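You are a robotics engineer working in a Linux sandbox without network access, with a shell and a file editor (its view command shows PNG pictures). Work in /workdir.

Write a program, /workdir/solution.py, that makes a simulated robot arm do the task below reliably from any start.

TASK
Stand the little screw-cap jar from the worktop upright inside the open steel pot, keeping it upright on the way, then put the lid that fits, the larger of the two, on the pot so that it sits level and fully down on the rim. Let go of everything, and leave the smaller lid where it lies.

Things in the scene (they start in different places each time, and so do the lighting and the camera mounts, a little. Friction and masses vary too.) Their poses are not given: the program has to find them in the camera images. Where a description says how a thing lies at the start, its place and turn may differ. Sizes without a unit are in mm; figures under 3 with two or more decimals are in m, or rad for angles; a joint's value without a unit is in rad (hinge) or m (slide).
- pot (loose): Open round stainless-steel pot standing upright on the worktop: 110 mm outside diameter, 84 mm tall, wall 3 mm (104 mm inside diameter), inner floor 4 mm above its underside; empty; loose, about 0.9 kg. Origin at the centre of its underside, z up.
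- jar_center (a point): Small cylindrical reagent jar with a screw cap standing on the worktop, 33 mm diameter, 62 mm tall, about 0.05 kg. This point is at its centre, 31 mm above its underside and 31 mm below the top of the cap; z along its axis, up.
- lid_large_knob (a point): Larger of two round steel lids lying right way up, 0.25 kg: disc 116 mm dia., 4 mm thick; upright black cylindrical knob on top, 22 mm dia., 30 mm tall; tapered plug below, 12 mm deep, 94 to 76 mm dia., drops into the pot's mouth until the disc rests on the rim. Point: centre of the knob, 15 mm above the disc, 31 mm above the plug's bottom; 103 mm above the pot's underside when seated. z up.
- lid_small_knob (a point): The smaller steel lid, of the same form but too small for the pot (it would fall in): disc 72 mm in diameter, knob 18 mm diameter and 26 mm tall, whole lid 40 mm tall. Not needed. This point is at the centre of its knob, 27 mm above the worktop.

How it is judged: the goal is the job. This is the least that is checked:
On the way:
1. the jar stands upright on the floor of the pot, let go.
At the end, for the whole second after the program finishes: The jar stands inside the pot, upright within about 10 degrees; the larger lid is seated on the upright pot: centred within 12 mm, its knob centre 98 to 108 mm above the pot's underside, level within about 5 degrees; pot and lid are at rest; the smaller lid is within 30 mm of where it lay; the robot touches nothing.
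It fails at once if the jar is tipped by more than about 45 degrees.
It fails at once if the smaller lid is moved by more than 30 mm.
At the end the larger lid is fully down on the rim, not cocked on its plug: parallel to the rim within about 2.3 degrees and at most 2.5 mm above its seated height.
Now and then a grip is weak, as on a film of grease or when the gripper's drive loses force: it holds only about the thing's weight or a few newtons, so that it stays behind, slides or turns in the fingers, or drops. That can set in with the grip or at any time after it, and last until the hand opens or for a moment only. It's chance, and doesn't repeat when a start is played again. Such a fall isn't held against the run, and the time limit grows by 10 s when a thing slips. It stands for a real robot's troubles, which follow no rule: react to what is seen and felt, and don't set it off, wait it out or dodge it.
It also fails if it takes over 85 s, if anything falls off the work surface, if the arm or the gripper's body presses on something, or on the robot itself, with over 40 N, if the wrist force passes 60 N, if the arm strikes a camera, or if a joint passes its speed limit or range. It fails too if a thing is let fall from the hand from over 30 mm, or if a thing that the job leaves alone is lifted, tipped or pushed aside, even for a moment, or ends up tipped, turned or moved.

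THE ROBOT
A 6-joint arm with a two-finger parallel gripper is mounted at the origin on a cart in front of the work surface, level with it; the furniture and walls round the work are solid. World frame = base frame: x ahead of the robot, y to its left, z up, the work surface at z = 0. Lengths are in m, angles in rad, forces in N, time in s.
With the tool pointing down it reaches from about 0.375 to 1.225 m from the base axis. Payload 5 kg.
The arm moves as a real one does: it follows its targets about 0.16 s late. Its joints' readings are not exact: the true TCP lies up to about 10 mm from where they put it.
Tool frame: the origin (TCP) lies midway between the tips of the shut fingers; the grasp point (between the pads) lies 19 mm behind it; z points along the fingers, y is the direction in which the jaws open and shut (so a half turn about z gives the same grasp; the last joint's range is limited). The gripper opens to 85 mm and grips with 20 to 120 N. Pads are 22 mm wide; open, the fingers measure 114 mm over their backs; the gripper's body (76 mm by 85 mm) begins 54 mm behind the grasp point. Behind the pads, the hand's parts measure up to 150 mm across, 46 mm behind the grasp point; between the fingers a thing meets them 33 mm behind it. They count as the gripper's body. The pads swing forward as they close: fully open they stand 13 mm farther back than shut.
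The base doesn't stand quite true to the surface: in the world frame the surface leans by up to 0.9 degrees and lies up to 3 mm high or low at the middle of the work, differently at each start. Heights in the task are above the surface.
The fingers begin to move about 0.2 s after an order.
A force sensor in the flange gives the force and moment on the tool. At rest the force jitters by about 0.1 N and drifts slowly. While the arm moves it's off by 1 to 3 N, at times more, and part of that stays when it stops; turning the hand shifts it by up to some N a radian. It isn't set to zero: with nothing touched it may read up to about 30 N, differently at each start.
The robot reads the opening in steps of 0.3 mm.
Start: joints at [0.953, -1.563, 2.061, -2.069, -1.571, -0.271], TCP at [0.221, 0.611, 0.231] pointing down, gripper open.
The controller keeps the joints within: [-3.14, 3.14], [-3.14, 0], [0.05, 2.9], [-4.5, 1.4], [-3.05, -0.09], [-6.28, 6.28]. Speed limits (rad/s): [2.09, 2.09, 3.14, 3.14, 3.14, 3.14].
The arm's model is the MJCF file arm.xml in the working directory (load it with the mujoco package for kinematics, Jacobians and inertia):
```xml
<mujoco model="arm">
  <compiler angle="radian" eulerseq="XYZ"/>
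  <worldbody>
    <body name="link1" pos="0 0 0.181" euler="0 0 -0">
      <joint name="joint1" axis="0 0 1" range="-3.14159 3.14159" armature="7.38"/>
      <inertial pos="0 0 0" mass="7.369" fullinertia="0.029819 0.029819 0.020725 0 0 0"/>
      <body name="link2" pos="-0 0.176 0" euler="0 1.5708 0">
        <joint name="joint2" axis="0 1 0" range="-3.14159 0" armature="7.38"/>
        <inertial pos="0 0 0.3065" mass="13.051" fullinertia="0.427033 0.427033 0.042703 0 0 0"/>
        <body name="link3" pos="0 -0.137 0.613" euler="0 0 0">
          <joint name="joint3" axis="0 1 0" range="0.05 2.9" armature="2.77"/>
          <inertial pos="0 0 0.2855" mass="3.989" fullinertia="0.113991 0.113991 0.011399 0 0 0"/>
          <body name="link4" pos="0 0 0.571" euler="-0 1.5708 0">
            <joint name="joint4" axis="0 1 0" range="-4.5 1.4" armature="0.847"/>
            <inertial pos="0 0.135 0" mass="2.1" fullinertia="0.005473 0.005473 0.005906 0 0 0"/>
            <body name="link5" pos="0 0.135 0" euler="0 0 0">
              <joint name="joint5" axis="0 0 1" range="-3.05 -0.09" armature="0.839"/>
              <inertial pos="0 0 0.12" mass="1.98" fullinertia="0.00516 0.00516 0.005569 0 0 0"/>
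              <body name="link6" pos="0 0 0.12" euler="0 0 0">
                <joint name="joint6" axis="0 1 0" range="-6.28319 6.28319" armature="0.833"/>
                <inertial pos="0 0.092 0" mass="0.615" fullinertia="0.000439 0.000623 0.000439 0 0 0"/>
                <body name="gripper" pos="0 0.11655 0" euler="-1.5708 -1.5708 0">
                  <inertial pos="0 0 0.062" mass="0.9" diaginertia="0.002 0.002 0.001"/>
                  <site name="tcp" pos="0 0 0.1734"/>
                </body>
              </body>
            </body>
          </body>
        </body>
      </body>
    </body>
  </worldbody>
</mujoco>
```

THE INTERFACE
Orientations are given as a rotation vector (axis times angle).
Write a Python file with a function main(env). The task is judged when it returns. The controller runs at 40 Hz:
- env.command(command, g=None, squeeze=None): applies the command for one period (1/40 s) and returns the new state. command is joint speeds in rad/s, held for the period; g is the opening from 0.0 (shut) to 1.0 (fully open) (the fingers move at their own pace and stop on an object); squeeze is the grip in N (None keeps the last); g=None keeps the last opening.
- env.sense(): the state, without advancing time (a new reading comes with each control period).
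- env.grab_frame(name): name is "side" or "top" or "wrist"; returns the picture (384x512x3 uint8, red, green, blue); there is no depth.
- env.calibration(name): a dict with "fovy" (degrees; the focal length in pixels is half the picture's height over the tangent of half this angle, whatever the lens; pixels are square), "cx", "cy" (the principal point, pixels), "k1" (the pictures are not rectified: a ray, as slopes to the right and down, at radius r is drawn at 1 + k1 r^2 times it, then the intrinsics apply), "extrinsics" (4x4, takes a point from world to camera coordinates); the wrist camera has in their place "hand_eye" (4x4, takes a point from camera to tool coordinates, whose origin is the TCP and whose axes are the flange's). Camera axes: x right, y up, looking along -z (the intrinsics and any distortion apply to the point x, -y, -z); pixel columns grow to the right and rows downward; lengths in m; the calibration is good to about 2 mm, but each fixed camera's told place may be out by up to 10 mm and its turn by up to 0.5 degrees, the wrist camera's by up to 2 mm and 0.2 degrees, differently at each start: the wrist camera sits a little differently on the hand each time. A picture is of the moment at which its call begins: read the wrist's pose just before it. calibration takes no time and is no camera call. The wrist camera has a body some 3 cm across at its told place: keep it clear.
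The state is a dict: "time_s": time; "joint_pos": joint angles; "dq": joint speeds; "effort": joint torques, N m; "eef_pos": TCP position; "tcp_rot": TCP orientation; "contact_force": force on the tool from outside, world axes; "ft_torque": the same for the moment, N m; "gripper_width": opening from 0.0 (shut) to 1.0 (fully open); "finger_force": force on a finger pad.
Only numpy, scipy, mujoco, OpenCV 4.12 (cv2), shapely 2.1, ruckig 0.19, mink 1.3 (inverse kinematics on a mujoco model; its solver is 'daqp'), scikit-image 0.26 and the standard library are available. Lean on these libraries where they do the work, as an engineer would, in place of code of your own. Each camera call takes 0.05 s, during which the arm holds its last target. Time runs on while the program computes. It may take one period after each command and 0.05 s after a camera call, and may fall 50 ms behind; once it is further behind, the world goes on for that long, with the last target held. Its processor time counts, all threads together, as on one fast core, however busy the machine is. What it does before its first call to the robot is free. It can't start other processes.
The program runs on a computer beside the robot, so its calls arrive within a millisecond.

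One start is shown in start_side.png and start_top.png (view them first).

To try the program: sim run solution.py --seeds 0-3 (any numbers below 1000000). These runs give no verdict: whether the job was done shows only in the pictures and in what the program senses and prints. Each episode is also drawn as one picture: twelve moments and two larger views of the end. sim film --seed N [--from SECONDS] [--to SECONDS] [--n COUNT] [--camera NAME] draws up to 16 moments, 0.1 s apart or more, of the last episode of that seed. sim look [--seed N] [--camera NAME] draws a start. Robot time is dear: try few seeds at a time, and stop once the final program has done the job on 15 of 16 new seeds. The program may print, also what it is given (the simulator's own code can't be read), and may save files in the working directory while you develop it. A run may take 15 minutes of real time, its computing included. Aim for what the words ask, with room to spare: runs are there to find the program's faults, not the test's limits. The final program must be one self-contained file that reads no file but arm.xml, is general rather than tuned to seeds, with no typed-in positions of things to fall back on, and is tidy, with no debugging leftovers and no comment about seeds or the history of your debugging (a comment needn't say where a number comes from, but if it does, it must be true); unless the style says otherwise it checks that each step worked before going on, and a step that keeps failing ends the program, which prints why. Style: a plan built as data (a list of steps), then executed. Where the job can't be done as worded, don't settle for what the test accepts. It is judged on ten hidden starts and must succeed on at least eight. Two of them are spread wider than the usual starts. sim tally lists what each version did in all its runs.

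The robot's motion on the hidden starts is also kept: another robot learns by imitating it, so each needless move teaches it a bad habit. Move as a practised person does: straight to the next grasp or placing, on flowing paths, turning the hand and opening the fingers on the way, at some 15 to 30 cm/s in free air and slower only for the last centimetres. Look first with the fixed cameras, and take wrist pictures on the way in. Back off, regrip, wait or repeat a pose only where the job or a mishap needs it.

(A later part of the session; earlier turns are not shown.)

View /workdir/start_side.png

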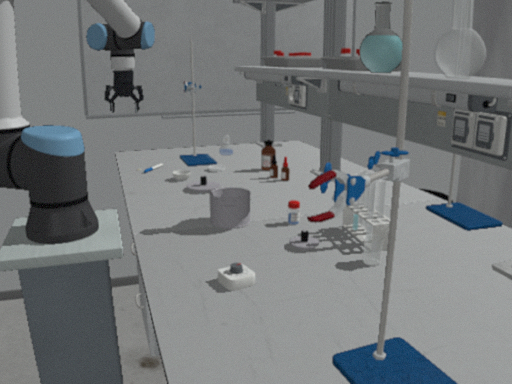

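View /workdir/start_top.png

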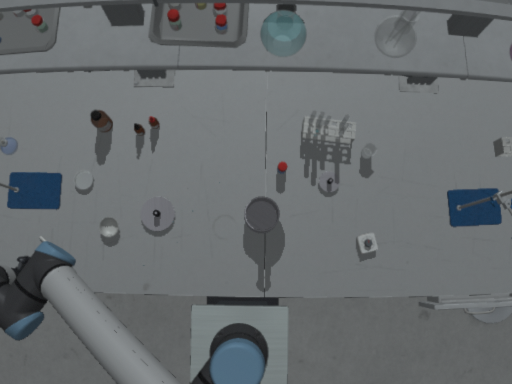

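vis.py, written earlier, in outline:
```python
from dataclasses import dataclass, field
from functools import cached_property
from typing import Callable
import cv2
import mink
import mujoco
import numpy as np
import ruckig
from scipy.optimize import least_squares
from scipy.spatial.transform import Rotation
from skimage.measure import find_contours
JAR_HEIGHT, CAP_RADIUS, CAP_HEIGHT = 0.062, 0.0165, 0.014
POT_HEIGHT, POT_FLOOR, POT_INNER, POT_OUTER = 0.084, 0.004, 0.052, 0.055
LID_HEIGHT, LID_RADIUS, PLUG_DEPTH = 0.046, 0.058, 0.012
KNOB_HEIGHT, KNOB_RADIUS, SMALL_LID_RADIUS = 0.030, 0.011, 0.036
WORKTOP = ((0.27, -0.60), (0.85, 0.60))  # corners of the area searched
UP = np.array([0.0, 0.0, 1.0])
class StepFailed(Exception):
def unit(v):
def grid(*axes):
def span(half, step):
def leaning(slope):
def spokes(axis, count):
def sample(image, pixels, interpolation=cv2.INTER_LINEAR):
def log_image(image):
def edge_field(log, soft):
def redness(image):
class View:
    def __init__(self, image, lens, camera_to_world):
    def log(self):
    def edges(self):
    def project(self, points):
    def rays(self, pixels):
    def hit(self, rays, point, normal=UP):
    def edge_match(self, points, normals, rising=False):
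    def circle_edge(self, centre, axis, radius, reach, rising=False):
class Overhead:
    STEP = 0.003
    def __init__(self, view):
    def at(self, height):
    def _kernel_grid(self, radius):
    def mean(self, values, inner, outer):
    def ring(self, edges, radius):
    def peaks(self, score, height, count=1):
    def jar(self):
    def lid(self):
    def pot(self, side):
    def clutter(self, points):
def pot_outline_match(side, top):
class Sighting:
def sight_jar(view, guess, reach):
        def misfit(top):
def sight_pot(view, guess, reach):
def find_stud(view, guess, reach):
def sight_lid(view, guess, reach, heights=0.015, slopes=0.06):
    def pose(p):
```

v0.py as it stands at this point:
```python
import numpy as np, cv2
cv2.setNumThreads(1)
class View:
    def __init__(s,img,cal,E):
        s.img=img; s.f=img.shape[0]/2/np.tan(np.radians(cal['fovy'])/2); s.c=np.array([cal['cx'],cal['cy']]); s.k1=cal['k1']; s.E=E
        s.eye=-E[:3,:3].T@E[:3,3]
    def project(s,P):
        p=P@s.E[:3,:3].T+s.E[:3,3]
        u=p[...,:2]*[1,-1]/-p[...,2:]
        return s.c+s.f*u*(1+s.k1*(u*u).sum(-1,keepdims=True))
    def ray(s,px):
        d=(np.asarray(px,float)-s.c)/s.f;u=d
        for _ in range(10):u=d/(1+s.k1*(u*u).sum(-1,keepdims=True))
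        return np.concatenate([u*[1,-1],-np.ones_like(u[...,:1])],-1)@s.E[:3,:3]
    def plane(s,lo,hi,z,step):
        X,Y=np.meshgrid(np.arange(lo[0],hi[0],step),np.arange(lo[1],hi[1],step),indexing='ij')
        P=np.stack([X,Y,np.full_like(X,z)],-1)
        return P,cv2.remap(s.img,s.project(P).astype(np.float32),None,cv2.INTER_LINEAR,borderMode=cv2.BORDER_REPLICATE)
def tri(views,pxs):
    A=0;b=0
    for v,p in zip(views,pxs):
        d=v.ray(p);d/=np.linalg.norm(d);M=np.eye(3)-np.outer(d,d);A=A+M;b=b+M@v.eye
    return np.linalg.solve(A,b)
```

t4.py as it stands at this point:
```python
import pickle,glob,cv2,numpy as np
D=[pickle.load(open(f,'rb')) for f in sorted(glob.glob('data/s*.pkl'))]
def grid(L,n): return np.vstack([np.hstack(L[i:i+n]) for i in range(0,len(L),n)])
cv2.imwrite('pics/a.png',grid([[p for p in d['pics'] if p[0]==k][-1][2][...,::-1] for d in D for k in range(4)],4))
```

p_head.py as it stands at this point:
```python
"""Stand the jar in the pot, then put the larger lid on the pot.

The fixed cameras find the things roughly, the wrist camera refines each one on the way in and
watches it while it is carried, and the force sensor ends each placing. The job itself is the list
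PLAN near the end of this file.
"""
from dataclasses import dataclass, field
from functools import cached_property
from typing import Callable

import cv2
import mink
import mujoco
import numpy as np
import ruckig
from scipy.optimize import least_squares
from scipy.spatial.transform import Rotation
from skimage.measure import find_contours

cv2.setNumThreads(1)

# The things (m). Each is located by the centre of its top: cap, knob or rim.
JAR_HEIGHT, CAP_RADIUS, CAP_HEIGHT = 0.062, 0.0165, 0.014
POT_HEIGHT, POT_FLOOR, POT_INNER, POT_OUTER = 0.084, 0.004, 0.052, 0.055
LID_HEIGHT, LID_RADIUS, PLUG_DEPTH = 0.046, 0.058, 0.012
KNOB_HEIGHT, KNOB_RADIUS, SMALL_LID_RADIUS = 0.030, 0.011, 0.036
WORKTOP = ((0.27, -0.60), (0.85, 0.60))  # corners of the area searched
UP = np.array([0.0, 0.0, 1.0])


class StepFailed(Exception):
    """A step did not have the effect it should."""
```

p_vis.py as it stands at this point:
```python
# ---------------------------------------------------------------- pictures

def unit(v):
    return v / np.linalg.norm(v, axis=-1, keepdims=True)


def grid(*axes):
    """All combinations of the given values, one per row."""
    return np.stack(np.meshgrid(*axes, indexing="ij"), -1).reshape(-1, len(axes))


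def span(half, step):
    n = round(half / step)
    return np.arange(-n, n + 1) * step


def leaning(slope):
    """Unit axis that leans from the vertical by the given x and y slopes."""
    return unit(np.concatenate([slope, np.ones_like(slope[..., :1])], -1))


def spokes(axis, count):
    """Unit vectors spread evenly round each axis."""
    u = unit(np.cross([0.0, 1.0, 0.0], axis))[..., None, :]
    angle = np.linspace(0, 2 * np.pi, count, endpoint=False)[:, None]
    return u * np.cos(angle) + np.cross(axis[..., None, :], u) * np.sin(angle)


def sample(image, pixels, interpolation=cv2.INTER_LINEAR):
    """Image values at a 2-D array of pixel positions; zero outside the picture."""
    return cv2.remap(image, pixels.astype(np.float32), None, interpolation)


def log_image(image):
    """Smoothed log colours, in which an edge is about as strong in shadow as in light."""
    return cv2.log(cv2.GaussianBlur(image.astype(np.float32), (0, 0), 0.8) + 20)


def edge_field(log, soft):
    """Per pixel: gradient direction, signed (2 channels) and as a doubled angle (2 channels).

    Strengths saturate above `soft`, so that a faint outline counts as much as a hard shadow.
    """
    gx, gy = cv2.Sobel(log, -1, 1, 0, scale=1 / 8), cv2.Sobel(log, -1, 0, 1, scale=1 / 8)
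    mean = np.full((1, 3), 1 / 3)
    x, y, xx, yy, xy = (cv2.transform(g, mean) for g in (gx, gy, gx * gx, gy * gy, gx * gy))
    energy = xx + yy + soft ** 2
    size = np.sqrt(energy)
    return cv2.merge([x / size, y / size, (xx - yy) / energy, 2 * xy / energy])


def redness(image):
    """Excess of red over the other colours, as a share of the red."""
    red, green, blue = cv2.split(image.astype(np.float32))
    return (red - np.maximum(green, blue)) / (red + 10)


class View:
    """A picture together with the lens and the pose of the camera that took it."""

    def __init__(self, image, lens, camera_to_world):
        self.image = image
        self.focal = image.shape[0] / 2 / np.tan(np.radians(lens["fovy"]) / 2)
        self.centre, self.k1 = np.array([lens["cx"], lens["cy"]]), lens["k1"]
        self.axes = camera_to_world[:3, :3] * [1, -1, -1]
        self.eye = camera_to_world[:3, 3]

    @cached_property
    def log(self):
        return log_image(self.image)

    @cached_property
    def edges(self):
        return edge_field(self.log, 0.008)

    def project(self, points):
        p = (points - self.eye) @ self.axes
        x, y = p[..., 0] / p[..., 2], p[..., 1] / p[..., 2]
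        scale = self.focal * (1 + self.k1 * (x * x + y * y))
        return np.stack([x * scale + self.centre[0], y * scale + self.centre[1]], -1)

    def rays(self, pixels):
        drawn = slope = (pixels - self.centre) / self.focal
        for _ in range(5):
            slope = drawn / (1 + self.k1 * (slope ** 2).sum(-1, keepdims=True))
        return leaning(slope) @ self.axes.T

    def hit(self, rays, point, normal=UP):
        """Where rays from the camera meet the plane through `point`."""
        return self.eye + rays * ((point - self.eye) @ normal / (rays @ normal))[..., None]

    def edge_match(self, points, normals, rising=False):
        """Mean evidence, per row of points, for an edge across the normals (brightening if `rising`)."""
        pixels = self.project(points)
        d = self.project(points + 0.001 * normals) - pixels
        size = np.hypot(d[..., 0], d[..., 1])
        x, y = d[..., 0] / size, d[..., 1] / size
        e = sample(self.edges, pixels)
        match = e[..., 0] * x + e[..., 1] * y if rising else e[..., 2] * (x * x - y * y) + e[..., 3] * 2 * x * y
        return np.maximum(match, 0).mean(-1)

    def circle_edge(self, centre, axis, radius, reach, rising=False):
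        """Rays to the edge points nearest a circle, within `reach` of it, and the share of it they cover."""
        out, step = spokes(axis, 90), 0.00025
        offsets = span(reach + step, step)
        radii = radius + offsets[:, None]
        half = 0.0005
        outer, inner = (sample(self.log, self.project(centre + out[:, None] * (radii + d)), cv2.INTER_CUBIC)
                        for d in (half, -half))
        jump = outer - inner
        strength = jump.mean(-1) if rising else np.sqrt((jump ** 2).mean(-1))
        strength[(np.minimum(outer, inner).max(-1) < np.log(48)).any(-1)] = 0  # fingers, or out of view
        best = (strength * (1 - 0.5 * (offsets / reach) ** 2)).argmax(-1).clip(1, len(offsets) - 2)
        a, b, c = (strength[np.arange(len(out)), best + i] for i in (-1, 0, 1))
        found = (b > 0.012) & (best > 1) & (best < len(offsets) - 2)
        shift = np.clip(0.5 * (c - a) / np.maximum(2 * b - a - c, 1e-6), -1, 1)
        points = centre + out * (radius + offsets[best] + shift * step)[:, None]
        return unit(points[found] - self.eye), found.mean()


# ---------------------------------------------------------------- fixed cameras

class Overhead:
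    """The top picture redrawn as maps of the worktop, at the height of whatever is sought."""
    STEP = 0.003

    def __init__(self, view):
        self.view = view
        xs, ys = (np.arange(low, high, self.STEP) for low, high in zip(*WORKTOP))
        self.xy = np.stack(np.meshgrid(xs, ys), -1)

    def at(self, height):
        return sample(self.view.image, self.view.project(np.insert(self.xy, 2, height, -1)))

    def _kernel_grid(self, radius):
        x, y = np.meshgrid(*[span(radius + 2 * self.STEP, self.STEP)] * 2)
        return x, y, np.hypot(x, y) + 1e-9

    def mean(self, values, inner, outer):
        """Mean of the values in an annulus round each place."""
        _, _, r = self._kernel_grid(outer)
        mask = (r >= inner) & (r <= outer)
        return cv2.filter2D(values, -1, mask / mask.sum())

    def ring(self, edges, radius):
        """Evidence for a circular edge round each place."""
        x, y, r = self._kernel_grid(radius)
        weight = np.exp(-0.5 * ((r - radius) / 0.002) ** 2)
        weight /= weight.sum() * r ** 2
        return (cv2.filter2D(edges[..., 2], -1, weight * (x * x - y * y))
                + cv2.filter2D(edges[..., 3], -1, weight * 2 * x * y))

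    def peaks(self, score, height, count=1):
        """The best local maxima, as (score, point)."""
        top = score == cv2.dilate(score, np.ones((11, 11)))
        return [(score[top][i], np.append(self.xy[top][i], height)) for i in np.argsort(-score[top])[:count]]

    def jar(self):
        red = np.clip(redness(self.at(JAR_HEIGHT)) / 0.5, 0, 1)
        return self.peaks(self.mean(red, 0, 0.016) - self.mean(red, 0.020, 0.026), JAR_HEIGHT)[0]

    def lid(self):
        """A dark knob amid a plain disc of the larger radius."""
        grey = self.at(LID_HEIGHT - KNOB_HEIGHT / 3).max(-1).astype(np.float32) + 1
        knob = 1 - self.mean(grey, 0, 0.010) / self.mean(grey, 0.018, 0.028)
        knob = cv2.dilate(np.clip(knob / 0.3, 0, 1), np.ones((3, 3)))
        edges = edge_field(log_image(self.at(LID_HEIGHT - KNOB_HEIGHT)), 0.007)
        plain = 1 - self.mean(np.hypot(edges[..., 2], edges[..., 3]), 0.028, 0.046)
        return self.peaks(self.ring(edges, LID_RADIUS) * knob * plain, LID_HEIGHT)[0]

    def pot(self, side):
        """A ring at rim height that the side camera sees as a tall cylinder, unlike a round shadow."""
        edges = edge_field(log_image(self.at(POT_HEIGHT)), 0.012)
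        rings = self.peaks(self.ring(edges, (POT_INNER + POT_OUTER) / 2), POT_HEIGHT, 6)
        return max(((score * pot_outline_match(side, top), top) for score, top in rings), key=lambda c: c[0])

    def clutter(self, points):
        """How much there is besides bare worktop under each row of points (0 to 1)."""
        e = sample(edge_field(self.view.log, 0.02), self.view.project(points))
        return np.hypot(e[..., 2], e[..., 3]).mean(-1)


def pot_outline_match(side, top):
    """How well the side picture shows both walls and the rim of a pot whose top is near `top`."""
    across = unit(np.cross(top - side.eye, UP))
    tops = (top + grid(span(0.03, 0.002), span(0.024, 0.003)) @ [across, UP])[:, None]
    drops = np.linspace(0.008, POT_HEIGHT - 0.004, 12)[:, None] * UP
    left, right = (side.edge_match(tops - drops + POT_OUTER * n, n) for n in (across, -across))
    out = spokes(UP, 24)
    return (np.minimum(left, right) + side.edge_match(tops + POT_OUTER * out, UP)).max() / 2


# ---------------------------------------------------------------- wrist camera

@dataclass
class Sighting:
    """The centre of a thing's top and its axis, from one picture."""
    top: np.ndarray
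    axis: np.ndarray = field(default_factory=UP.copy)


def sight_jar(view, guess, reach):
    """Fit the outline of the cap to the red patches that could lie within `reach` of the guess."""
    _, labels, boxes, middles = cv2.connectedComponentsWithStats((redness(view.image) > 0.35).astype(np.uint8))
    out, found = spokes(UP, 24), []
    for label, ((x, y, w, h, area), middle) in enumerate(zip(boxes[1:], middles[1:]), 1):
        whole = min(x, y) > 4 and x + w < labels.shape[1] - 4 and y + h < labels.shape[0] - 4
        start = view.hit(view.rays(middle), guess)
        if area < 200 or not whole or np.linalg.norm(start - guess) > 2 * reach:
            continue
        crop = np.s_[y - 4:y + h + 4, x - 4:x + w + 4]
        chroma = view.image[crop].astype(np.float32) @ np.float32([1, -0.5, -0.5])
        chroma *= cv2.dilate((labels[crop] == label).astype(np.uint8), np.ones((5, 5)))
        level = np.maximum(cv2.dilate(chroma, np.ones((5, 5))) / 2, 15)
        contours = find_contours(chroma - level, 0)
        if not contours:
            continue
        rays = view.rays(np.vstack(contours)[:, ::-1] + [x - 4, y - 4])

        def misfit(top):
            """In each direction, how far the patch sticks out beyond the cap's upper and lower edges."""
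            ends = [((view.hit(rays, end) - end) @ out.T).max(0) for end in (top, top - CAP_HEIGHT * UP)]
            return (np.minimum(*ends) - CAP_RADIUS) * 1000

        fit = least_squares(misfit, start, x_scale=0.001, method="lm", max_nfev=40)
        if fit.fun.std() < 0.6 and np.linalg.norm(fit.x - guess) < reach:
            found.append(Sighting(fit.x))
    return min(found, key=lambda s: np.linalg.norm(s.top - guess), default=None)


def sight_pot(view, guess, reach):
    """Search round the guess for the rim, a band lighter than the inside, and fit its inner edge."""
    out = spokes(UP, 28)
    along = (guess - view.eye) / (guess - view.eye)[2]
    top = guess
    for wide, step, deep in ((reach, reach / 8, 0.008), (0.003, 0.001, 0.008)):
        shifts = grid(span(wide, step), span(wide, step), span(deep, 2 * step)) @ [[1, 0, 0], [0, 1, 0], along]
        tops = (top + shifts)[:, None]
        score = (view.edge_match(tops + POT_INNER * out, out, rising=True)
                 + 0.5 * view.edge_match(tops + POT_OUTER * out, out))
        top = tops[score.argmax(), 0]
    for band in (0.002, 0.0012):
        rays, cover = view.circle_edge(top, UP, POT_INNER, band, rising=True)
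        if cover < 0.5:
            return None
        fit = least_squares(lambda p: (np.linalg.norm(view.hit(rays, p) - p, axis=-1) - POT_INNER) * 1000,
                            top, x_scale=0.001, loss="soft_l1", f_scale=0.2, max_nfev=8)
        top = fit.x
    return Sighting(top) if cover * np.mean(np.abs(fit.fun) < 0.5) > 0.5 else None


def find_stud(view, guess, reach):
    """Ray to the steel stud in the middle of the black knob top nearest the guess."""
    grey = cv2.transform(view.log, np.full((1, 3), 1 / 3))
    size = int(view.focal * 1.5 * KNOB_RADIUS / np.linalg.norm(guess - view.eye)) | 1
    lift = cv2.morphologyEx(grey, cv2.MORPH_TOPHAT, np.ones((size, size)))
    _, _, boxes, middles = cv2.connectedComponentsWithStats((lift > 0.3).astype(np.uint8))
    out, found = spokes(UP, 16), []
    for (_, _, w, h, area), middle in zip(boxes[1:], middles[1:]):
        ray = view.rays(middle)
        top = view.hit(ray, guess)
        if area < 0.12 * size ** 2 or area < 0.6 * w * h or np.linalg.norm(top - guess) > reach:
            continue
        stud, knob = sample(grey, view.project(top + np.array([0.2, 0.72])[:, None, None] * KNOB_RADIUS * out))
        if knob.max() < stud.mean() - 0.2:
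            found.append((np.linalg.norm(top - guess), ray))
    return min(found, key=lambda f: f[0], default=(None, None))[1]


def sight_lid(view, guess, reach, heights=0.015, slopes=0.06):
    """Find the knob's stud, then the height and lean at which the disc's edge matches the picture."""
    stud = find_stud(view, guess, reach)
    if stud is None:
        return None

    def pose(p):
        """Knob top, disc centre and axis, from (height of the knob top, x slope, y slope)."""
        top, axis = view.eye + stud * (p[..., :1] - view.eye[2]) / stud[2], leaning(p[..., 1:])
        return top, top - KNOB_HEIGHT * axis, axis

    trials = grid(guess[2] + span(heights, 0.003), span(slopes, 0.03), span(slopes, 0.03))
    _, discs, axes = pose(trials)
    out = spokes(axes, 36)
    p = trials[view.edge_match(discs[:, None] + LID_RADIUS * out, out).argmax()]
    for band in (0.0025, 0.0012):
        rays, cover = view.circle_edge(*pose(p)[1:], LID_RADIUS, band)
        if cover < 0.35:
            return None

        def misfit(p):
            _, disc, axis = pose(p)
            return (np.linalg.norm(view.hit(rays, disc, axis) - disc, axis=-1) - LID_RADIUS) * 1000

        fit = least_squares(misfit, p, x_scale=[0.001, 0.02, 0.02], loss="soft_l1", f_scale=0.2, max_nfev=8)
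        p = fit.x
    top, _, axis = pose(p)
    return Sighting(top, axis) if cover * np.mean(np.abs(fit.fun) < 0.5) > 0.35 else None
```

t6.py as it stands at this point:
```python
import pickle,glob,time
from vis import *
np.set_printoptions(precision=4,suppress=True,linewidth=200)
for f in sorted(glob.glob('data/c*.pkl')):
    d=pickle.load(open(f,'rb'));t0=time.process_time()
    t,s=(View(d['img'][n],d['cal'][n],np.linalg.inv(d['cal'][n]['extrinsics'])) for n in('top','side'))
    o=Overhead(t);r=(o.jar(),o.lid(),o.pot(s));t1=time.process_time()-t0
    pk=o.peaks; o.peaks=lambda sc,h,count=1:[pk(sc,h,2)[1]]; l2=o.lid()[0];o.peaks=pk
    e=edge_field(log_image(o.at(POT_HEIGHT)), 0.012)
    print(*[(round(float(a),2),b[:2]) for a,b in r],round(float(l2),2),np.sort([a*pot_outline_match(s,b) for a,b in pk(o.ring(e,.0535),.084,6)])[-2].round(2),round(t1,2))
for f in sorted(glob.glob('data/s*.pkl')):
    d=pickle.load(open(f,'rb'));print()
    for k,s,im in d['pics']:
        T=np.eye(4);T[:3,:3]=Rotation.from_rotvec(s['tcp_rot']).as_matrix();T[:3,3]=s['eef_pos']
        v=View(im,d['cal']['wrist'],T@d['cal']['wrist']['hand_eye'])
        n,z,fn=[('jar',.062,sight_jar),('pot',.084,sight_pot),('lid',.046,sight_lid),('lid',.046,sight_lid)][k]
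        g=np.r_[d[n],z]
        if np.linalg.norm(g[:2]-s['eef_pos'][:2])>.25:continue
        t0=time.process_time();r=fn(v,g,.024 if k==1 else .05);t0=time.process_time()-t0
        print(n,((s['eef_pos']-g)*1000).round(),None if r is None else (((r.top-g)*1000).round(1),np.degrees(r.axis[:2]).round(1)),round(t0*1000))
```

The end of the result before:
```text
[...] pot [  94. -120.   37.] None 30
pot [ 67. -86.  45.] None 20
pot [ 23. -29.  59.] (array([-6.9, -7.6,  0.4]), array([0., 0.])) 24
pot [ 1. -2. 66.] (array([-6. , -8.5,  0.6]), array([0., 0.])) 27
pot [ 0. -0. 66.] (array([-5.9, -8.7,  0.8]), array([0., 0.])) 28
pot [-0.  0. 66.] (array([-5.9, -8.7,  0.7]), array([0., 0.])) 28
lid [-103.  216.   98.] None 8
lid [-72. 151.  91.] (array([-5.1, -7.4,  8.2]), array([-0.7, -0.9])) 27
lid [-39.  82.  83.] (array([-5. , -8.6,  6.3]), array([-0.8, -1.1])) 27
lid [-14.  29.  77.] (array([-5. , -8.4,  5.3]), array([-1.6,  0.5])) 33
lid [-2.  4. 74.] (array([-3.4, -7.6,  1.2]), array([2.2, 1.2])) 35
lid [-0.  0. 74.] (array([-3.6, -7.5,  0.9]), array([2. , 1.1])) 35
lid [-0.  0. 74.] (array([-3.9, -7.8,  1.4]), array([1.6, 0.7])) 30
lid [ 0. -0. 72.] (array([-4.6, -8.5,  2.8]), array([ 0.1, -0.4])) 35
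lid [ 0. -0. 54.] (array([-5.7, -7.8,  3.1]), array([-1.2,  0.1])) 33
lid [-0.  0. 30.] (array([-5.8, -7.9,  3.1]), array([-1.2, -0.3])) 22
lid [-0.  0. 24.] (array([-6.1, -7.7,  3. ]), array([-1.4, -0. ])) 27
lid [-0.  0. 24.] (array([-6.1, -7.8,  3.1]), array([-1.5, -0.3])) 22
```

```bash
cd /workdir; cat > t7.py <<'E'
import pickle,glob,time,vis
from vis import *
from v0 import tri
np.set_printoptions(precision=4,suppress=True,linewidth=200)
def views(d,ks,n):
    for k,s,im in d['pics']:
        if k in ks and np.linalg.norm(d[n]-s['eef_pos'][:2])<.25:
            T=np.eye(4);T[:3,:3]=Rotation.from_rotvec(s['tcp_rot']).as_matrix();T[:3,3]=s['eef_pos']
            yield View(im,d['cal']['wrist'],T@d['cal']['wrist']['hand_eye'])
def tri(E,Dr):
    A=0;b=0
    for e,d in zip(E,Dr):
        M=np.eye(3)-np.outer(d,d);A=A+M;b=b+M@e
    p=np.linalg.solve(A,b);return p,np.array([np.linalg.norm(np.cross(p-e,d)) for e,d in zip(E,Dr)]).max()
S=[pickle.load(open(f,'rb')) for f in sorted(glob.glob('data/s*.pkl'))]
for h in(.008,.012,.014,.016,.02):
  vis.CAP_HEIGHT=h;vis.CAP_RADIUS=.0153
  for d in S:
    R=[(v,sight_jar(v,np.r_[d['jar'],.062],.05)) for v in views(d,[0],'jar')];R=[(v,r) for v,r in R if r]
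    p,e=tri([v.eye for v,r in R],[unit(r.top-v.eye) for v,r in R])
    print(h,p[2].round(4),round(e*1000,2),np.array([15.3*(v.eye[2]-p[2])/(v.eye[2]-r.top[2]) for v,r in R]).round(2))
tiles=[]
for d in S:
    V=list(views(d,[2,3],'lid'));R=[(v,find_stud(v,np.r_[d['lid'],.046],.05)) for v in V];R=[(v,r) for v,r in R if r is not None]
    p,e=tri([v.eye for v,r in R],[r for v,r in R]);print('stud',p,e)
    for v in (V[1],V[len(V)//2],V[-1]):
        out=spokes(UP,360);im=sample(v.image,v.project(p-.03*UP+out[None]*(np.arange(.050,.066,.0001))[:,None,None]),cv2.INTER_CUBIC);im[80,::6]=(255,0,0)
        g=grid(span(.016,.0002),span(.016,.0002),[0]).reshape(161,161,3)[:160];k=sample(v.image,v.project(p+g),cv2.INTER_CUBIC);k[80,80]=(255,0,0)
        tiles.append(np.hstack([im,k]))
    R=[(v,sight_pot(v,np.r_[d['pot'],.084],.024)) for v in views(d,[1,2],'pot')];R=[(v,r) for v,r in R if r]
    p,e=tri([v.eye for v,r in R],[unit(r.top-v.eye) for v,r in R]);print('pot',p,e,np.array([52*(v.eye[2]-p[2])/(v.eye[2]-r.top[2]) for v,r in R]).round(2))
cv2.imwrite('pics/a.png',np.vstack([np.hstack(tiles[i:i+3]) for i in range(0,12,3)])[...,::-1])
E
OMP_NUM_THREADS=1 OPENBLAS_NUM_THREADS=1 python3 t7.py
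```

View /workdir/pics/a.png

```text
0.008 0.0716 0.32 [16.27 15.76 15.59 15.61 15.56 15.58 15.59]
0.008 0.0637 0.15 [16.41 15.96 15.54 15.41 15.45 15.45 15.42]
0.008 0.0621 0.42 [16.22 15.88 15.66 15.49 15.52 15.54 15.54 15.56 15.56]
0.008 0.0656 0.33 [15.94 15.68 15.46 15.25 15.18 15.24 15.23 15.22]
0.012 0.0731 0.32 [15.44 15.24 15.25 15.26 15.17 15.18 15.19]
0.012 0.0652 0.16 [15.64 15.44 15.17 15.07 15.1  15.1  15.08]
0.012 0.064 0.62 [15.56 15.39 15.26 15.17 15.07 15.12 15.14 15.14 15.16 15.16]
0.012 0.0673 0.45 [15.32 15.13 15.08 14.98 14.82 14.74 14.81 14.8  14.78]
0.014 0.0738 0.33 [15.06 14.99 15.08 15.1  14.99 14.98 15.  ]
0.014 0.0659 0.16 [15.28 15.19 14.99 14.91 14.94 14.93 14.91]
0.014 0.0647 0.63 [15.08 15.02 14.98 14.95 14.89 14.94 14.97 14.97 14.98 14.98]
0.014 0.068 0.46 [14.84 14.76 14.8  14.76 14.62 14.55 14.61 14.6  14.59]
0.016 0.0744 0.33 [14.69 14.75 14.92 14.93 14.8  14.8  14.81]
0.016 0.0666 0.16 [14.94 14.96 14.81 14.75 14.78 14.77 14.75]
0.016 0.0654 0.64 [14.64 14.67 14.71 14.74 14.71 14.77 14.8  14.8  14.81 14.81]
0.016 0.0686 0.46 [14.39 14.41 14.54 14.55 14.42 14.36 14.42 14.41 14.39]
0.02 0.0757 0.34 [14.01 14.29 14.62 14.62 14.46 14.44 14.45]
0.02 0.0678 0.16 [14.3  14.51 14.48 14.45 14.47 14.46 14.44]
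0.02 0.0666 0.63 [13.81 14.01 14.2  14.34 14.36 14.44 14.47 14.47 14.49 14.48]
0.02 0.0698 0.45 [13.56 13.76 14.03 14.15 14.06 14.   14.05 14.05 14.03]
stud [ 0.5094 -0.115   0.0568] 0.0009385398647613125
pot [0.5591 0.0692 0.0899] 0.00022806537171573418 [52.16 52.01 52.03 52.04 52.02 52.06 52.15]
stud [0.4245 0.2896 0.049 ] 0.0004506116804036101
pot [0.5145 0.0594 0.0892] 0.00022988934555750573 [51.47 51.48 51.54 51.44 51.73 51.89]
stud [0.5622 0.049  0.047 ] 0.002219621498458056
pot [ 0.4566 -0.0458  0.0823] 0.0018058311225860597 [52.91 53.68 52.6  52.13 52.26 52.12 52.43]
stud [ 0.6024 -0.2193  0.0533] 0.0019859933195183073
pot [0.4683 0.0555 0.0853] 0.0011972232722220102 [51.77 51.81 51.88 51.86 51.88 51.83 51.58 50.84]
```

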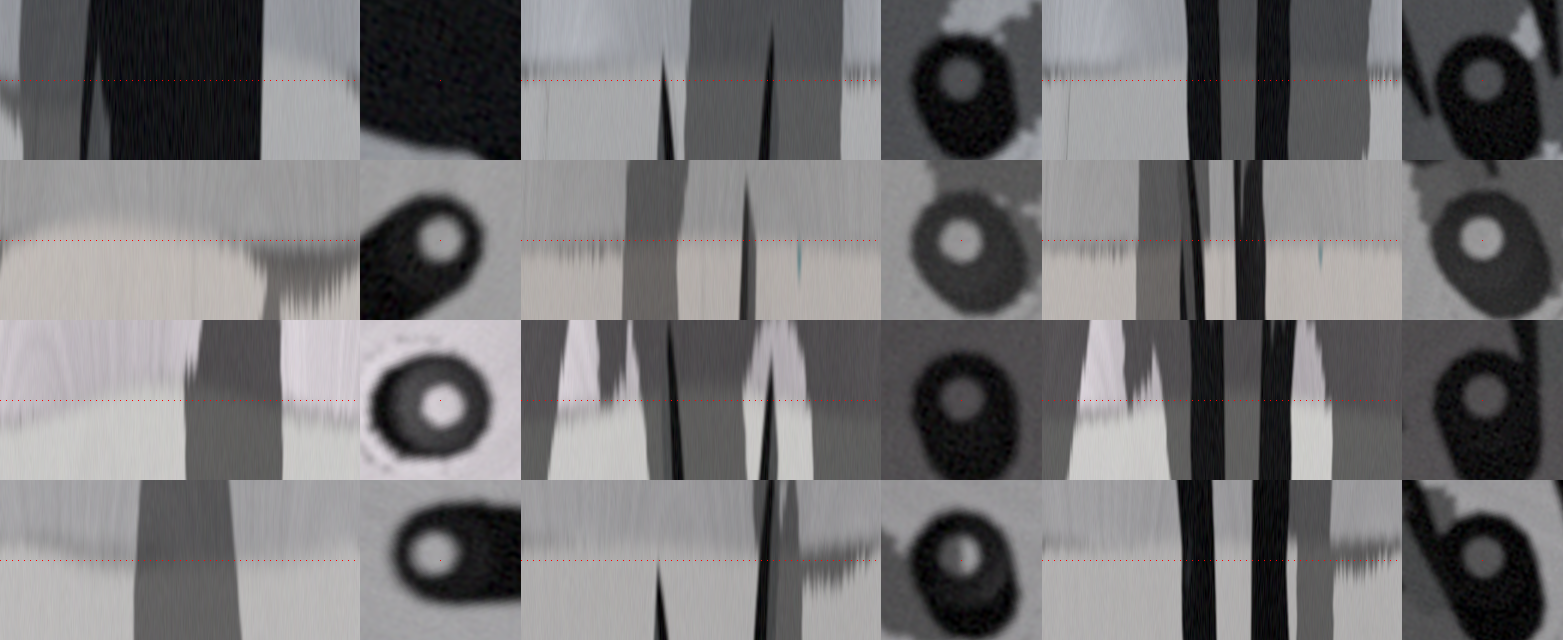

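```bash
cd /workdir; python3 - <<'E'
s=open('p_head.py').read()
s=s.replace("0.062, 0.0165, 0.014","0.062, 0.015, 0.014").replace("KNOB_HEIGHT, KNOB_RADIUS, SMALL_LID_RADIUS = 0.030, 0.011, 0.036","KNOB_HEIGHT, KNOB_RADIUS = 0.030, 0.011")
s=s.replace("from dataclasses","from collections import deque\nfrom dataclasses")
s=s.replace('''UP = np.array([0.0, 0.0, 1.0])
''','''UP = np.array([0.0, 0.0, 1.0])

# The robot and its pace (m, s, rad, N).
PERIOD = 1 / 40
STROKE = 0.085
JOINT_SPEEDS = 0.8 * np.array([2.09, 2.09, 3.14, 3.14, 3.14, 3.14])
SPEED, CLIMB_SPEED, TOUCH_SPEED, TURN_SPEED = 0.28, 0.20, 0.012, 1.0
ACCELERATION, JERK = 0.7, 5.0
PICTURE_INTERVAL = 0.3
CLEARANCE = 0.025  # kept above the pot's rim in passing
TOUCH_FORCE, BUMP_FORCE = 3.5, 10.0
SLIP = 0.004  # a thing that sinks this far in the fingers is slipping
ATTEMPTS = 4
''')
open('p_head.py','w').write(s)
s=open('p_vis.py').read()
s=s.replace('''        knob = cv2.dilate(np.clip(knob / 0.3, 0, 1), np.ones((3, 3)))
''','')
s=s.replace('''self.ring(edges, LID_RADIUS) * knob * plain''','''self.ring(edges, LID_RADIUS) * np.maximum(knob, 0) * plain''')
s=s.replace('''    def ring(self, edges, radius):
        """Evidence for a circular edge round each place."""
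        x, y, r = self._kernel_grid(radius)
        weight = np.exp(-0.5 * ((r - radius) / 0.002) ** 2)
        weight /= weight.sum() * r ** 2
        return (cv2.filter2D(edges[..., 2], -1, weight * (x * x - y * y))
                + cv2.filter2D(edges[..., 3], -1, weight * 2 * x * y))
''','''    def ring(self, edges, radius, rising=False):
        """Evidence for a circular edge round each place (brightening outward if `rising`)."""
        x, y, r = self._kernel_grid(radius)
        x, y = x / r, y / r
        weight = np.exp(-0.5 * ((r - radius) / 0.002) ** 2)
        kernels = {0: x, 1: y} if rising else {2: x * x - y * y, 3: 2 * x * y}
        return sum(cv2.filter2D(edges[..., i], -1, k * weight / weight.sum()) for i, k in kernels.items())
''')
s=s.replace('''        rings = self.peaks(self.ring(edges, (POT_INNER + POT_OUTER) / 2), POT_HEIGHT, 6)
''','''        rings = self.peaks(self.ring(edges, POT_INNER, rising=True), POT_HEIGHT, 6)
''')
open('p_vis.py','w').write(s)
E
cat p_head.py p_vis.py > vis.py
sed -i 's/o.ring(e,.0535)/o.ring(e,.052,True)/' t6.py; OMP_NUM_THREADS=1 OPENBLAS_NUM_THREADS=1 python3 t6.py | head -12
cat > p_mot.py <<'E'
# ---------------------------------------------------------------- motion

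class Channel:
    """Coordinates that move together, jerk-limited, to a goal that may change on the way."""

    def __init__(self, position):
        self.generator = ruckig.Ruckig(len(position), PERIOD)
        self.input, self.output = ruckig.InputParameter(len(position)), ruckig.OutputParameter(len(position))
        self.input.synchronization = ruckig.Synchronization.Phase
        self.halt_at(position)

    @property
    def position(self):
        return np.array(self.input.current_position)

    def halt_at(self, position):
        self.input.current_position = self.input.target_position = list(position)
        self.input.current_velocity = self.input.current_acceleration = [0.0] * len(position)
        self.time_left = 0.0

    def aim(self, goal, speeds, scales):
        self.input.target_position = list(goal)
        self.input.max_velocity = list(speeds)
        self.input.max_acceleration = [ACCELERATION * s for s in scales]
        self.input.max_jerk = [JERK * s for s in scales]

    def advance(self):
        self.generator.update(self.input, self.output)
        self.output.pass_to_input(self.input)
        self.time_left = max(self.output.trajectory.duration - self.output.time, 0.0)


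def hand_rotation(yaw, lean):
    """Fingers down, camera towards `yaw`, then leant by the given x and y angles."""
    return (Rotation.from_rotvec([-lean[1], lean[0], 0]) * Rotation.from_euler("xz", [np.pi, yaw])).as_matrix()


class Arm:
    """Streams the hand's pose. Height is planned apart from the rest, so that the two can overlap in arcs."""

    def __init__(self, env):
        self.env = env
        self.lens = env.calibration("wrist")
        self.state = env.sense()
        self.model = mink.Configuration(mujoco.MjModel.from_xml_path("arm.xml"), self.state["joint_pos"])
        self.task = mink.FrameTask("tcp", "site", position_cost=1.0, orientation_cost=0.3)
        self.limits = [mink.ConfigurationLimit(self.model.model)]
        self.sent = self.model.q
        rotation = self.rotation
        self.flat = Channel([*self.tcp[:2], np.arctan2(rotation[1, 0], rotation[0, 0]), 0.0, 0.0])
        self.height = Channel(self.tcp[2:])
        self.forces = deque([self.state["contact_force"]] * 16, maxlen=16)
        self.opening, self.squeeze = None, None
        self.picture_time, self.behind = -np.inf, 0
        self.steer(self.tcp[:2], self.yaw)
        self.climb(self.tcp[2])

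    @property
    def time(self):
        return self.state["time_s"]

    @property
    def tcp(self):
        return self.state["eef_pos"]

    @property
    def rotation(self):
        return Rotation.from_rotvec(self.state["tcp_rot"]).as_matrix()

    @property
    def width(self):
        return self.state["gripper_width"] * STROKE

    @property
    def target(self):
        """Where the hand is being told to be; it follows a moment later."""
        return np.append(self.flat.position[:2], self.height.position)

    @property
    def yaw(self):
        return self.flat.position[2]

    @property
    def push(self):
        """Force that has come on just now; the sensor's offset wanders, so only a change counts."""
        return self.forces[-1] - np.mean(list(self.forces)[:8], axis=0)

    @property
    def picture_due(self):
        return self.time - self.picture_time >= PICTURE_INTERVAL

    def fingers(self, width, squeeze=None):
        self.opening, self.squeeze = width / STROKE, squeeze

    def steer(self, xy, yaw, lean=(0.0, 0.0), heading=(1.0, 1.0)):
        """Set the level goal. The limits are shared out along `heading`, so that SPEED holds on the path."""
        share = np.maximum(np.abs(heading) / max(np.hypot(*heading), 1e-6), 0.3)
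        self.flat.aim([*xy, yaw, *lean], [*SPEED * share, *[TURN_SPEED] * 3], [*share, 4, 4, 4])

    def climb(self, z, speed=CLIMB_SPEED):
        self.height.aim([z], [speed], [1.3])

    def halt(self):
        """Stop where the hand really is, dropping the way it still lags behind its target."""
        self.flat.halt_at([*self.tcp[:2], *self.flat.position[2:]])
        self.height.halt_at(self.tcp[2:])

    def step(self, look=False):
        """Move on for one period; if `look`, then take a wrist picture and return its view.

        A picture holds the target for two periods. One is made up before it and one after, so
        the hand moves on evenly.
        """
        for _ in range(1 + self.behind + look):
            self.flat.advance()
            self.height.advance()
        self.behind = int(look)
        rotation = mink.SO3.from_matrix(hand_rotation(self.yaw, self.flat.position[3:]))
        self.task.set_target(mink.SE3.from_rotation_and_translation(rotation, self.target))
        for _ in range(2):
            change = mink.solve_ik(self.model, [self.task], 1.0, "daqp", 1e-8, limits=self.limits)
            self.model.integrate_inplace(change, 1.0)
        speeds = (self.model.q - self.sent) / PERIOD
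        speeds /= max(1.0, np.max(np.abs(speeds) / JOINT_SPEEDS))
        self.sent = self.sent + speeds * PERIOD
        self.state = self.env.command(speeds, g=self.opening, squeeze=self.squeeze)
        self.forces.append(self.state["contact_force"])
        if not look:
            return None
        self.state = self.env.sense()
        self.picture_time = self.time
        tool = np.eye(4)
        tool[:3, :3], tool[:3, 3] = self.rotation, self.tcp
        return View(self.env.grab_frame("wrist"), self.lens, tool @ self.lens["hand_eye"])

    def until(self, done, timeout):
        """Move on until `done()`; tell whether that happened in time."""
        deadline = self.time + timeout
        while not done():
            if self.time > deadline:
                return False
            self.step()
        return True

    def settle(self):
        """Finish the move that is under way."""
        self.step()
        self.until(lambda: self.flat.time_left + self.height.time_left == 0, 10.0)


# ---------------------------------------------------------------- what is known of the scene

@dataclass
class Thing:
    """A thing's fixed properties, and where its top is believed to be."""
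    name: str
    height: float
    radius: float
    sight: Callable
    reach: float  # how far from the guess the wrist camera searches
    grip_width: float = 0.0
    grip_depth: float = 0.0  # fingertips below its top
    opening: float = 0.0  # on the way in
    squeeze: float = 0.0
    seated_top: float = 0.0  # its top above the pot's rim once it is in place
    play: float = 0.0  # how far off the pot's axis it may then be
    top: np.ndarray = None
    axis: np.ndarray = None
    sightings: list = None

    def expect(self, top):
        """Start afresh from a rough position."""
        self.top, self.axis, self.sightings = np.array(top), UP, []

    def observe(self, view, **search):
        sighting = self.sight(view, self.top, **{"reach": self.reach, **search})
        if sighting:
            self.add(view, sighting)
        return sighting

    def add(self, view, sighting):
        """Fuse the sightings that agree with most others; each is surer across its ray, and from near by."""
        distance = np.linalg.norm(sighting.top - view.eye)
        along = np.outer(*[unit(sighting.top - view.eye)] * 2)
        self.sightings.append((sighting.top, sighting.axis, (np.eye(3) - 0.92 * along) / distance ** 6))
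        tops, axes, weights = map(np.array, zip(*self.sightings))
        trust = np.trace(weights, axis1=1, axis2=2)
        agree = np.linalg.norm((tops[:, None] - tops) * [1, 1, 0.6], axis=-1) < 0.004
        keep = agree[(agree @ trust).argmax()]
        self.top = np.linalg.solve(weights[keep].sum(0), np.einsum("nij,nj->i", weights[keep], tops[keep]))
        self.axis = unit(trust[keep] @ axes[keep])


class Job:
    """The arm, the things, and what the hand holds."""

    def __init__(self, env):
        self.env, self.arm = env, Arm(env)
        self.lookout = self.arm.target  # from here the arm hides nothing from the top camera
        self.pot = Thing("pot", POT_HEIGHT, POT_OUTER, sight_pot, reach=0.016)
        self.things = {
            "jar": Thing("jar", JAR_HEIGHT, 0.0165, sight_jar, reach=0.05, grip_width=0.033, grip_depth=0.021,
                         opening=0.060, squeeze=40, seated_top=POT_FLOOR + JAR_HEIGHT - POT_HEIGHT, play=0.038),
            "lid": Thing("lid", LID_HEIGHT, LID_RADIUS, sight_lid, reach=0.04, grip_width=0.022, grip_depth=0.023,
                         opening=0.044, squeeze=60, seated_top=LID_HEIGHT - PLUG_DEPTH, play=0.006)}
        self.yaw = self.arm.yaw
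        self.offset = None  # from the fixed cameras' frame to the one the wrist camera measures in
        self.grip = None  # top and axis of the held thing, in the tool frame

    @property
    def passing_height(self):
        return self.pot.top[2] + CLEARANCE

    def in_place(self, thing):
        off = thing.top - self.pot.top
        return (np.hypot(*off[:2]) < thing.play and abs(off[2] - thing.seated_top) < 0.004
                and np.hypot(*thing.axis[:2]) < np.radians(4))


def lean_of(axis):
    """The x and y lean of an axis, or none if it is as upright as the camera can tell."""
    return axis[:2] if np.hypot(*axis[:2]) > np.radians(4) else np.zeros(2)


def travel(arm, aim, leave, cruise, funnel, ready, landing_speed):
    """Drive one arc, yielding before each period: up, across, and down onto the goal.

    `aim()` gives the goal (position, yaw, lean) as now believed. The hand starts across once it is
    above `leave`, and passes at height `cruise()`. Once `ready()`, it starts down so as to be over
    the goal when `funnel` above it, and slows to `landing_speed` for the last millimetres.
    """
    heading = aim()[0][:2] - arm.target[:2]
    crossing = descending = False
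    deadline = arm.time + 4.0 + np.hypot(*heading) / SPEED * 1.5
    while arm.time < deadline:
        goal, yaw, lean = aim()
        z, distance = arm.target[2], np.hypot(*(goal - arm.target)[:2])
        if crossing:
            fall_time = max(z - goal[2] - funnel, 0) / CLIMB_SPEED + 0.15
            descending |= ready() and distance < 0.06 and arm.flat.time_left <= fall_time
        crossing |= z >= min(leave, cruise() - 0.005) or distance < 0.004
        if crossing:
            arm.steer(goal[:2], yaw, lean, heading)
        if descending:
            speed = landing_speed + 4.5 * max(z - goal[2] - 0.008, 0)
            arm.climb(goal[2], min(speed, CLIMB_SPEED))
        elif z > cruise() + 0.01:
            arm.climb(cruise(), np.clip((z - cruise()) / max(distance / SPEED, 0.1), 0.02, CLIMB_SPEED))
        else:
            arm.climb(cruise())
        yield descending, distance, z - goal[2]
    raise StepFailed("the hand did not get there" if ready() else "the wrist camera did not find the goal")


# ---------------------------------------------------------------- steps

def fixed_view(env, name):
    lens = env.calibration(name)
    return View(env.grab_frame(name), lens, np.linalg.inv(lens["extrinsics"]))


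def survey(job, _):
    """Find the things with the fixed cameras, and turn the jaws to where there is room beside the jar."""
    overhead = Overhead(fixed_view(job.env, "top"))
    side = fixed_view(job.env, "side")
    jar, lid = job.things["jar"], job.things["lid"]
    for thing, (score, top), least in ((jar, overhead.jar(), 0.7), (lid, overhead.lid(), 0.08),
                                       (job.pot, overhead.pot(side), 0.2)):
        if score < least:
            raise StepFailed(f"the fixed cameras do not show the {thing.name}")
        thing.expect(top)
    turns = span(np.radians(60), np.radians(10))
    yaws = np.arctan2(jar.top[1], jar.top[0]) / 2 + turns
    sweep = grid(span(0.012, 0.004), np.outer([-1, 1], np.arange(0.032, 0.066, 0.004)).ravel(), [0.02])
    clutter = overhead.clutter(np.array([jar.top + hand_rotation(yaw, (0, 0)) @ p for yaw in yaws for p in sweep])
                               .reshape(len(yaws), -1, 3))
    job.yaw = yaws[np.argmin(clutter + 0.15 * np.abs(turns))]


def reach_for(job, thing):
    """Bring the open fingers round the thing, refining its place from wrist pictures on the way."""
    arm = job.arm

    def aim():
        return thing.top - thing.grip_depth * thing.axis, job.yaw, lean_of(thing.axis)

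    def cruise():
        return max(job.passing_height + 0.01, thing.top[2] + 0.03)

    arm.fingers(thing.opening)
    for descending, distance, above in travel(arm, aim, job.pot.top[2] + 0.005, cruise, thing.grip_depth + 0.012,
                                              lambda: bool(thing.sightings), 0.05):
        if descending and distance < 0.001 and above < 0.001:
            break
        view = arm.step(look=arm.picture_due and distance < 0.2 and above > thing.grip_depth)
        if view:
            thing.observe(view, **({"heights": 0.009, "slopes": 0.09} if thing.name == "lid" and False else {}))
        if np.linalg.norm(arm.push) > BUMP_FORCE:
            arm.halt()
            raise StepFailed(f"the hand bumped into something on the way to the {thing.name}")


def grasp(job, thing):
    """Close the fingers and check that they stop on the thing, and grip."""
    arm = job.arm
    arm.fingers(0.0, thing.squeeze)
    arm.until(lambda: arm.state["finger_force"] > 0.7 * thing.squeeze or arm.width < thing.grip_width / 2, 1.5)
    if abs(arm.width - thing.grip_width) > 0.005 or arm.state["finger_force"] < 0.3 * thing.squeeze:
        raise StepFailed(f"no firm grip on the {thing.name}")
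    job.grip = Sighting((thing.top - arm.tcp) @ arm.rotation * [1, 0, 1], thing.axis @ arm.rotation)


def carry_to_pot(job, thing):
    """Lift the thing, carry it over, and lower it until the pot bears it, watching it in the fingers."""
    arm, pot = job.arm, job.pot
    overtravel = 0.004

    def aim():
        lean = lean_of(hand_rotation(job.yaw, (0, 0)) @ job.grip.axis)
        return (pot.top + (thing.seated_top - overtravel) * UP - hand_rotation(job.yaw, -lean) @ job.grip.top,
                job.yaw, -lean)

    def cruise():
        return job.passing_height + thing.height + job.grip.top[2]

    gap = np.hypot(*(pot.top - thing.top)[:2]) - pot.radius - thing.radius
    leave = arm.target[2] + max(0.045, POT_HEIGHT + 0.01 - gap)
    funnel = thing.height - thing.seated_top + overtravel + 0.008
    for descending, distance, above in travel(arm, aim, leave, cruise, funnel, lambda: bool(pot.sightings),
                                              TOUCH_SPEED):
        view = arm.step(look=arm.picture_due and not (descending and above < 0.018))
        if arm.width < thing.grip_width - 0.006:
            raise StepFailed(f"the {thing.name} slipped out of the fingers")
        if view:
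            seen = thing.sight(view, arm.tcp + arm.rotation @ job.grip.top, 0.03)
            if seen:
                job.grip = Sighting((seen.top - arm.tcp) @ arm.rotation, seen.axis @ arm.rotation)
            if thing.name == "jar" and distance < 0.15:
                pot.observe(view)
        landing = descending and above < overtravel + 0.006
        if landing and (arm.push[2] > TOUCH_FORCE or arm.tcp[2] < aim()[0][2] + 0.0005):
            arm.halt()
            return
        if np.linalg.norm(arm.push) > BUMP_FORCE:
            arm.halt()
            raise StepFailed(f"the {thing.name} met something before it was in place")


def let_go(job, thing):
    """Open the fingers, start up, and check on the way that the thing stays in place."""
    arm = job.arm
    thing.expect(arm.tcp + arm.rotation @ job.grip.top)
    arm.fingers(0.044)
    if not arm.until(lambda: arm.width > thing.grip_width + 0.004, 1.5):
        raise StepFailed("the fingers did not open")
    job.grip = None
    arm.climb(max(job.passing_height + 0.01, thing.top[2] + 0.04))
    arm.until(lambda: arm.tcp[2] > thing.top[2] - 0.012, 2.0)
    for _ in range(3):
        if thing.observe(arm.step(look=True)) and job.in_place(thing):
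            return
        arm.until(lambda: arm.picture_due, 1.0)
    raise StepFailed(f"the {thing.name} is not in place")


def main(env):
    job = Job(env)
    jar, lid = job.things["jar"], job.things["lid"]
    try:
        survey(job, None)
        rough = jar.top
        reach_for(job, jar)
        for t in (lid, job.pot):
            t.expect(t.top + jar.top - rough)
        grasp(job, jar); carry_to_pot(job, jar); let_go(job, jar)
        reach_for(job, lid); grasp(job, lid); carry_to_pot(job, lid); let_go(job, lid)
        job.arm.settle()
    except StepFailed as e:
        print("FAILED", e)
E
cat > harness.py <<'E'

# ======== development harness
import pickle as _pk, time as _t, inspect as _ins
np.set_printoptions(precision=1,suppress=True,linewidth=200)
_L=dict(states=[],pics=[],ev=[]); _env=[None]
class _Env:
    def __init__(s,e): s.e=e; s.last=e.sense()
    def command(s,c,g=None,squeeze=None):
        if '_inject' in globals(): g,squeeze=_inject(s,g,squeeze)
        s.last=s.e.command(c,g=g,squeeze=squeeze);_L['states'].append((s.last,np.array(c),g));return s.last
    def sense(s): s.last=s.e.sense();return s.last
    def calibration(s,n): return s.e.calibration(n)
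    def grab_frame(s,n):
        im=s.e.grab_frame(n);_L['pics'].append((n,s.last,im));return im
_cur=[None]
def _wrap(f):
    def g(job,thing,*a,**k):
        _cur[0]=(f.__name__,getattr(thing,'name',''));_L['ev'].append((job.arm.time,*_cur[0]))
        t0=job.arm.time
        try: return f(job,thing,*a,**k)
        finally:
            A=job.arm
            print(f"{t0:5.2f}-{A.time:5.2f} {f.__name__} {_cur[0][1]} tcp",A.tcp*1e3,f"w {A.width*1e3:.1f} ff {A.state['finger_force']:.0f} push",A.push,
              *(('top',thing.top*1e3,'n',len(thing.sightings),'lean',np.degrees(thing.axis[:2])) if thing and f.__name__!='grasp' and f.__name__!='carry_to_pot' else ()),
              *(('grip',job.grip.top*1e3,'pot',job.pot.top*1e3,len(job.pot.sightings)) if job.grip else ()),
              *(('rel',(thing.top-job.pot.top-thing.seated_top*UP)*1e3) if f.__name__=='let_go' else ()), *((f'yaw {np.degrees(job.yaw):.0f}',) if not thing else ()))
    g.__name__=f.__name__
    return g
_L['sight']=[]
def _ws(f):
    def g(view,guess,*a,**k):
        t=_t.process_time();r=f(view,guess,*a,**k);_L['sight'].append((len(_L['pics'])-1,f.__name__,np.array(guess),r and (r.top,r.axis),_t.process_time()-t,_cur[0]));return r
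    return g
for _n in('sight_jar','sight_pot','sight_lid'): globals()[_n]=_ws(globals()[_n])
if 'PLAN' in globals():
    import dataclasses as _dc
    PLAN=[_dc.replace(s,action=_wrap(s.action)) for s in PLAN]
    for _n in('recover',): globals()[_n]=_wrap(globals()[_n])
else:
    for _n in('survey','reach_for','grasp','carry_to_pot','let_go'): globals()[_n]=_wrap(globals()[_n])
_main=main
def main(env):
    _L['cal']={n:env.calibration(n) for n in('side','top','wrist')}
    try: _main(_Env(env))
    finally:
        fn=f'data/r{_t.time_ns()%10**13}.pkl';print(fn);_pk.dump(_L,open(fn,'wb'))
E
cat > build.sh <<'E'
cat p_head.py p_vis.py p_mot.py > solution.py; cat solution.py harness.py > dev.py; cat p_head.py p_vis.py > vis.py
E
sh build.sh; sim run dev.py --seeds 0-1
```

```text
(0.91, array([0.642, 0.186])) (0.41, array([0.411, 0.303])) (0.32, array([0.513, 0.078])) 0.04 0.23 1.26
(0.93, array([ 0.504, -0.36 ])) (0.16, array([0.561, 0.045])) (0.22, array([0.762, 0.456])) 0.05 0.18 0.42
(0.93, array([ 0.57, -0.06])) (0.34, array([ 0.606, -0.21 ])) (0.34, array([0.48 , 0.072])) 0.05 0.23 0.21
(0.93, array([0.609, 0.345])) (0.27, array([ 0.51 , -0.111])) (0.26, array([0.771, 0.462])) 0.05 0.24 0.34
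(0.92, array([0.573, 0.15 ])) (0.27, array([ 0.57 , -0.282])) (0.3, array([ 0.732, -0.231])) 0.06 0.24 0.25
(0.9, array([ 0.684, -0.03 ])) (0.4, array([0.531, 0.258])) (0.38, array([ 0.804, -0.123])) 0.06 0.22 0.26
(0.84, array([0.564, 0.09 ])) (0.2, array([ 0.561, -0.402])) (0.21, array([0.762, 0.459])) 0.06 0.2 0.26
(0.93, array([ 0.591, -0.381])) (0.32, array([ 0.684, -0.006])) (0.28, array([ 0.738, -0.234])) 0.06 0.26 0.19
(0.93, array([ 0.615, -0.117])) (0.29, array([ 0.597, -0.222])) (0.25, array([0.762, 0.459])) 0.06 0.22 0.18
(0.94, array([ 0.609, -0.156])) (0.23, array([0.66 , 0.213])) (0.27, array([0.747, 0.483])) 0.06 0.23 0.17
(0.88, array([0.615, 0.168])) (0.26, array([ 0.48 , -0.267])) (0.35, array([0.435, 0.015])) 0.04 0.21 0.19
(0.91, array([0.477, 0.276])) (0.17, array([0.585, 0.027])) (0.43, array([0.42 , 0.048])) 0.04 0.17 0.19
seed 0: ran (4.75 s, 0.2 s of it while the program computed)
  peaks (forces smoothed over 0.04 s; joint_speed as a share of its limit): {'wrist_N': 10.33, 'joint_speed': 0.22}
  printed:
     0.00- 0.00 survey  tcp [220.9 611.3 231.3] w 85.1 ff 0 push [ 0. -0. -0.] yaw 25
     0.00- 2.95 reach_for jar tcp [609.  341.5  66.6] w 60.1 ff 0 push [ 0.1  0.3 -0.7] top [609.  341.4  73.7] n 3 lean [0. 0.]
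     2.95- 3.38 grasp jar tcp [609.3 341.6  53.5] w 31.3 ff 40 push [-1.8 -0.6 10.1] grip [ -0.3  -0.  -20.3] pot [771.  458.4  95.7] 0
     3.38- 3.40 carry_to_pot jar tcp [609.4 341.6  53.5] w 31.3 ff 40 push [-2.  -0.7 10.3] grip [  1.    0.9 -22.2] pot [771.  458.4  95.7] 0
    FAILED the jar met something before it was in place
    data/r7821117183322.pkl
seed 1: stopped at 12.81 s: the force at the wrist passed 60 N (12.81 s, 0.25 s of it while the program computed)
  peaks (forces smoothed over 0.04 s; joint_speed as a share of its limit): {'wrist_N': 62.13, 'joint_speed': 0.29}
  printed:
     0.00- 0.00 survey  tcp [220.9 611.3 231.3] w 85.1 ff 0 push [-0.  0.  0.] yaw 8
     0.00- 3.77 reach_for jar tcp [655.5 168.8  47.6] w 60.1 ff 0 push [-0.3 -0.1  0.8] top [655.6 168.8  66. ] n 3 lean [0. 0.]
     3.77- 4.20 grasp jar tcp [655.8 168.8  45.2] w 31.3 ff 40 push [ 0.5 -0.3  1.3] grip [ -0.2  -0.  -20.8] pot [526.6  60.8  88. ] 0
     4.20- 7.15 carry_to_pot jar tcp [512.6  58.3  49.9] w 31.3 ff 40 push [-0.3  0.3  5.4] grip [  1.4  -1.1 -22.9] pot [513.8  59.6  86.4] 2
     7.15- 7.78 let_go jar tcp [512.4  58.3  64.2] w 44.0 ff 0 push [ 0.2  0.  -0.9] top [513.6  59.7  71.9] n 1 lean [0. 0.] rel [-0.3  0.1  3.5]
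     7.78-10.10 reach_for lid tcp [425.4 289.8  32.4] w 44.0 ff 0 push [0.2 0.  0.5] top [425.  290.1  51.5] n 5 lean [-0.9  0.6]
    10.10-10.47 grasp lid tcp [425.4 289.8  28.6] w 20.3 ff 54 push [-8.4 -1.  24.7] grip [ -0.4  -0.  -22.9] pot [513.8  59.6  86.4] 2
    10.47-12.75 carry_to_pot lid tcp [514.6  58.6  99.6] w 19.9 ff 69 push [-25.    5.2  78.1] grip [ -0.8  -1.2 -22.8] pot [513.8  59.6  86.4] 2
    12.75-12.80 let_go lid tcp [517.   58.   99.3] w 19.9 ff 67 push [-13.7   3.6  75.5] top [513.7  59.6 122.4] n 0 lean [0. 0.] grip [ -0.8  -1.2 -22.8] pot [513.8  59.6  86.4] 2 rel [-0.2  0.   2. ]
    data/r7843058231510.pkl
seed 0 drawn, picture: /workdir/pics/film_18_0.png
seed 1 drawn, picture: /workdir/pics/film_18_1.png
2 run
```

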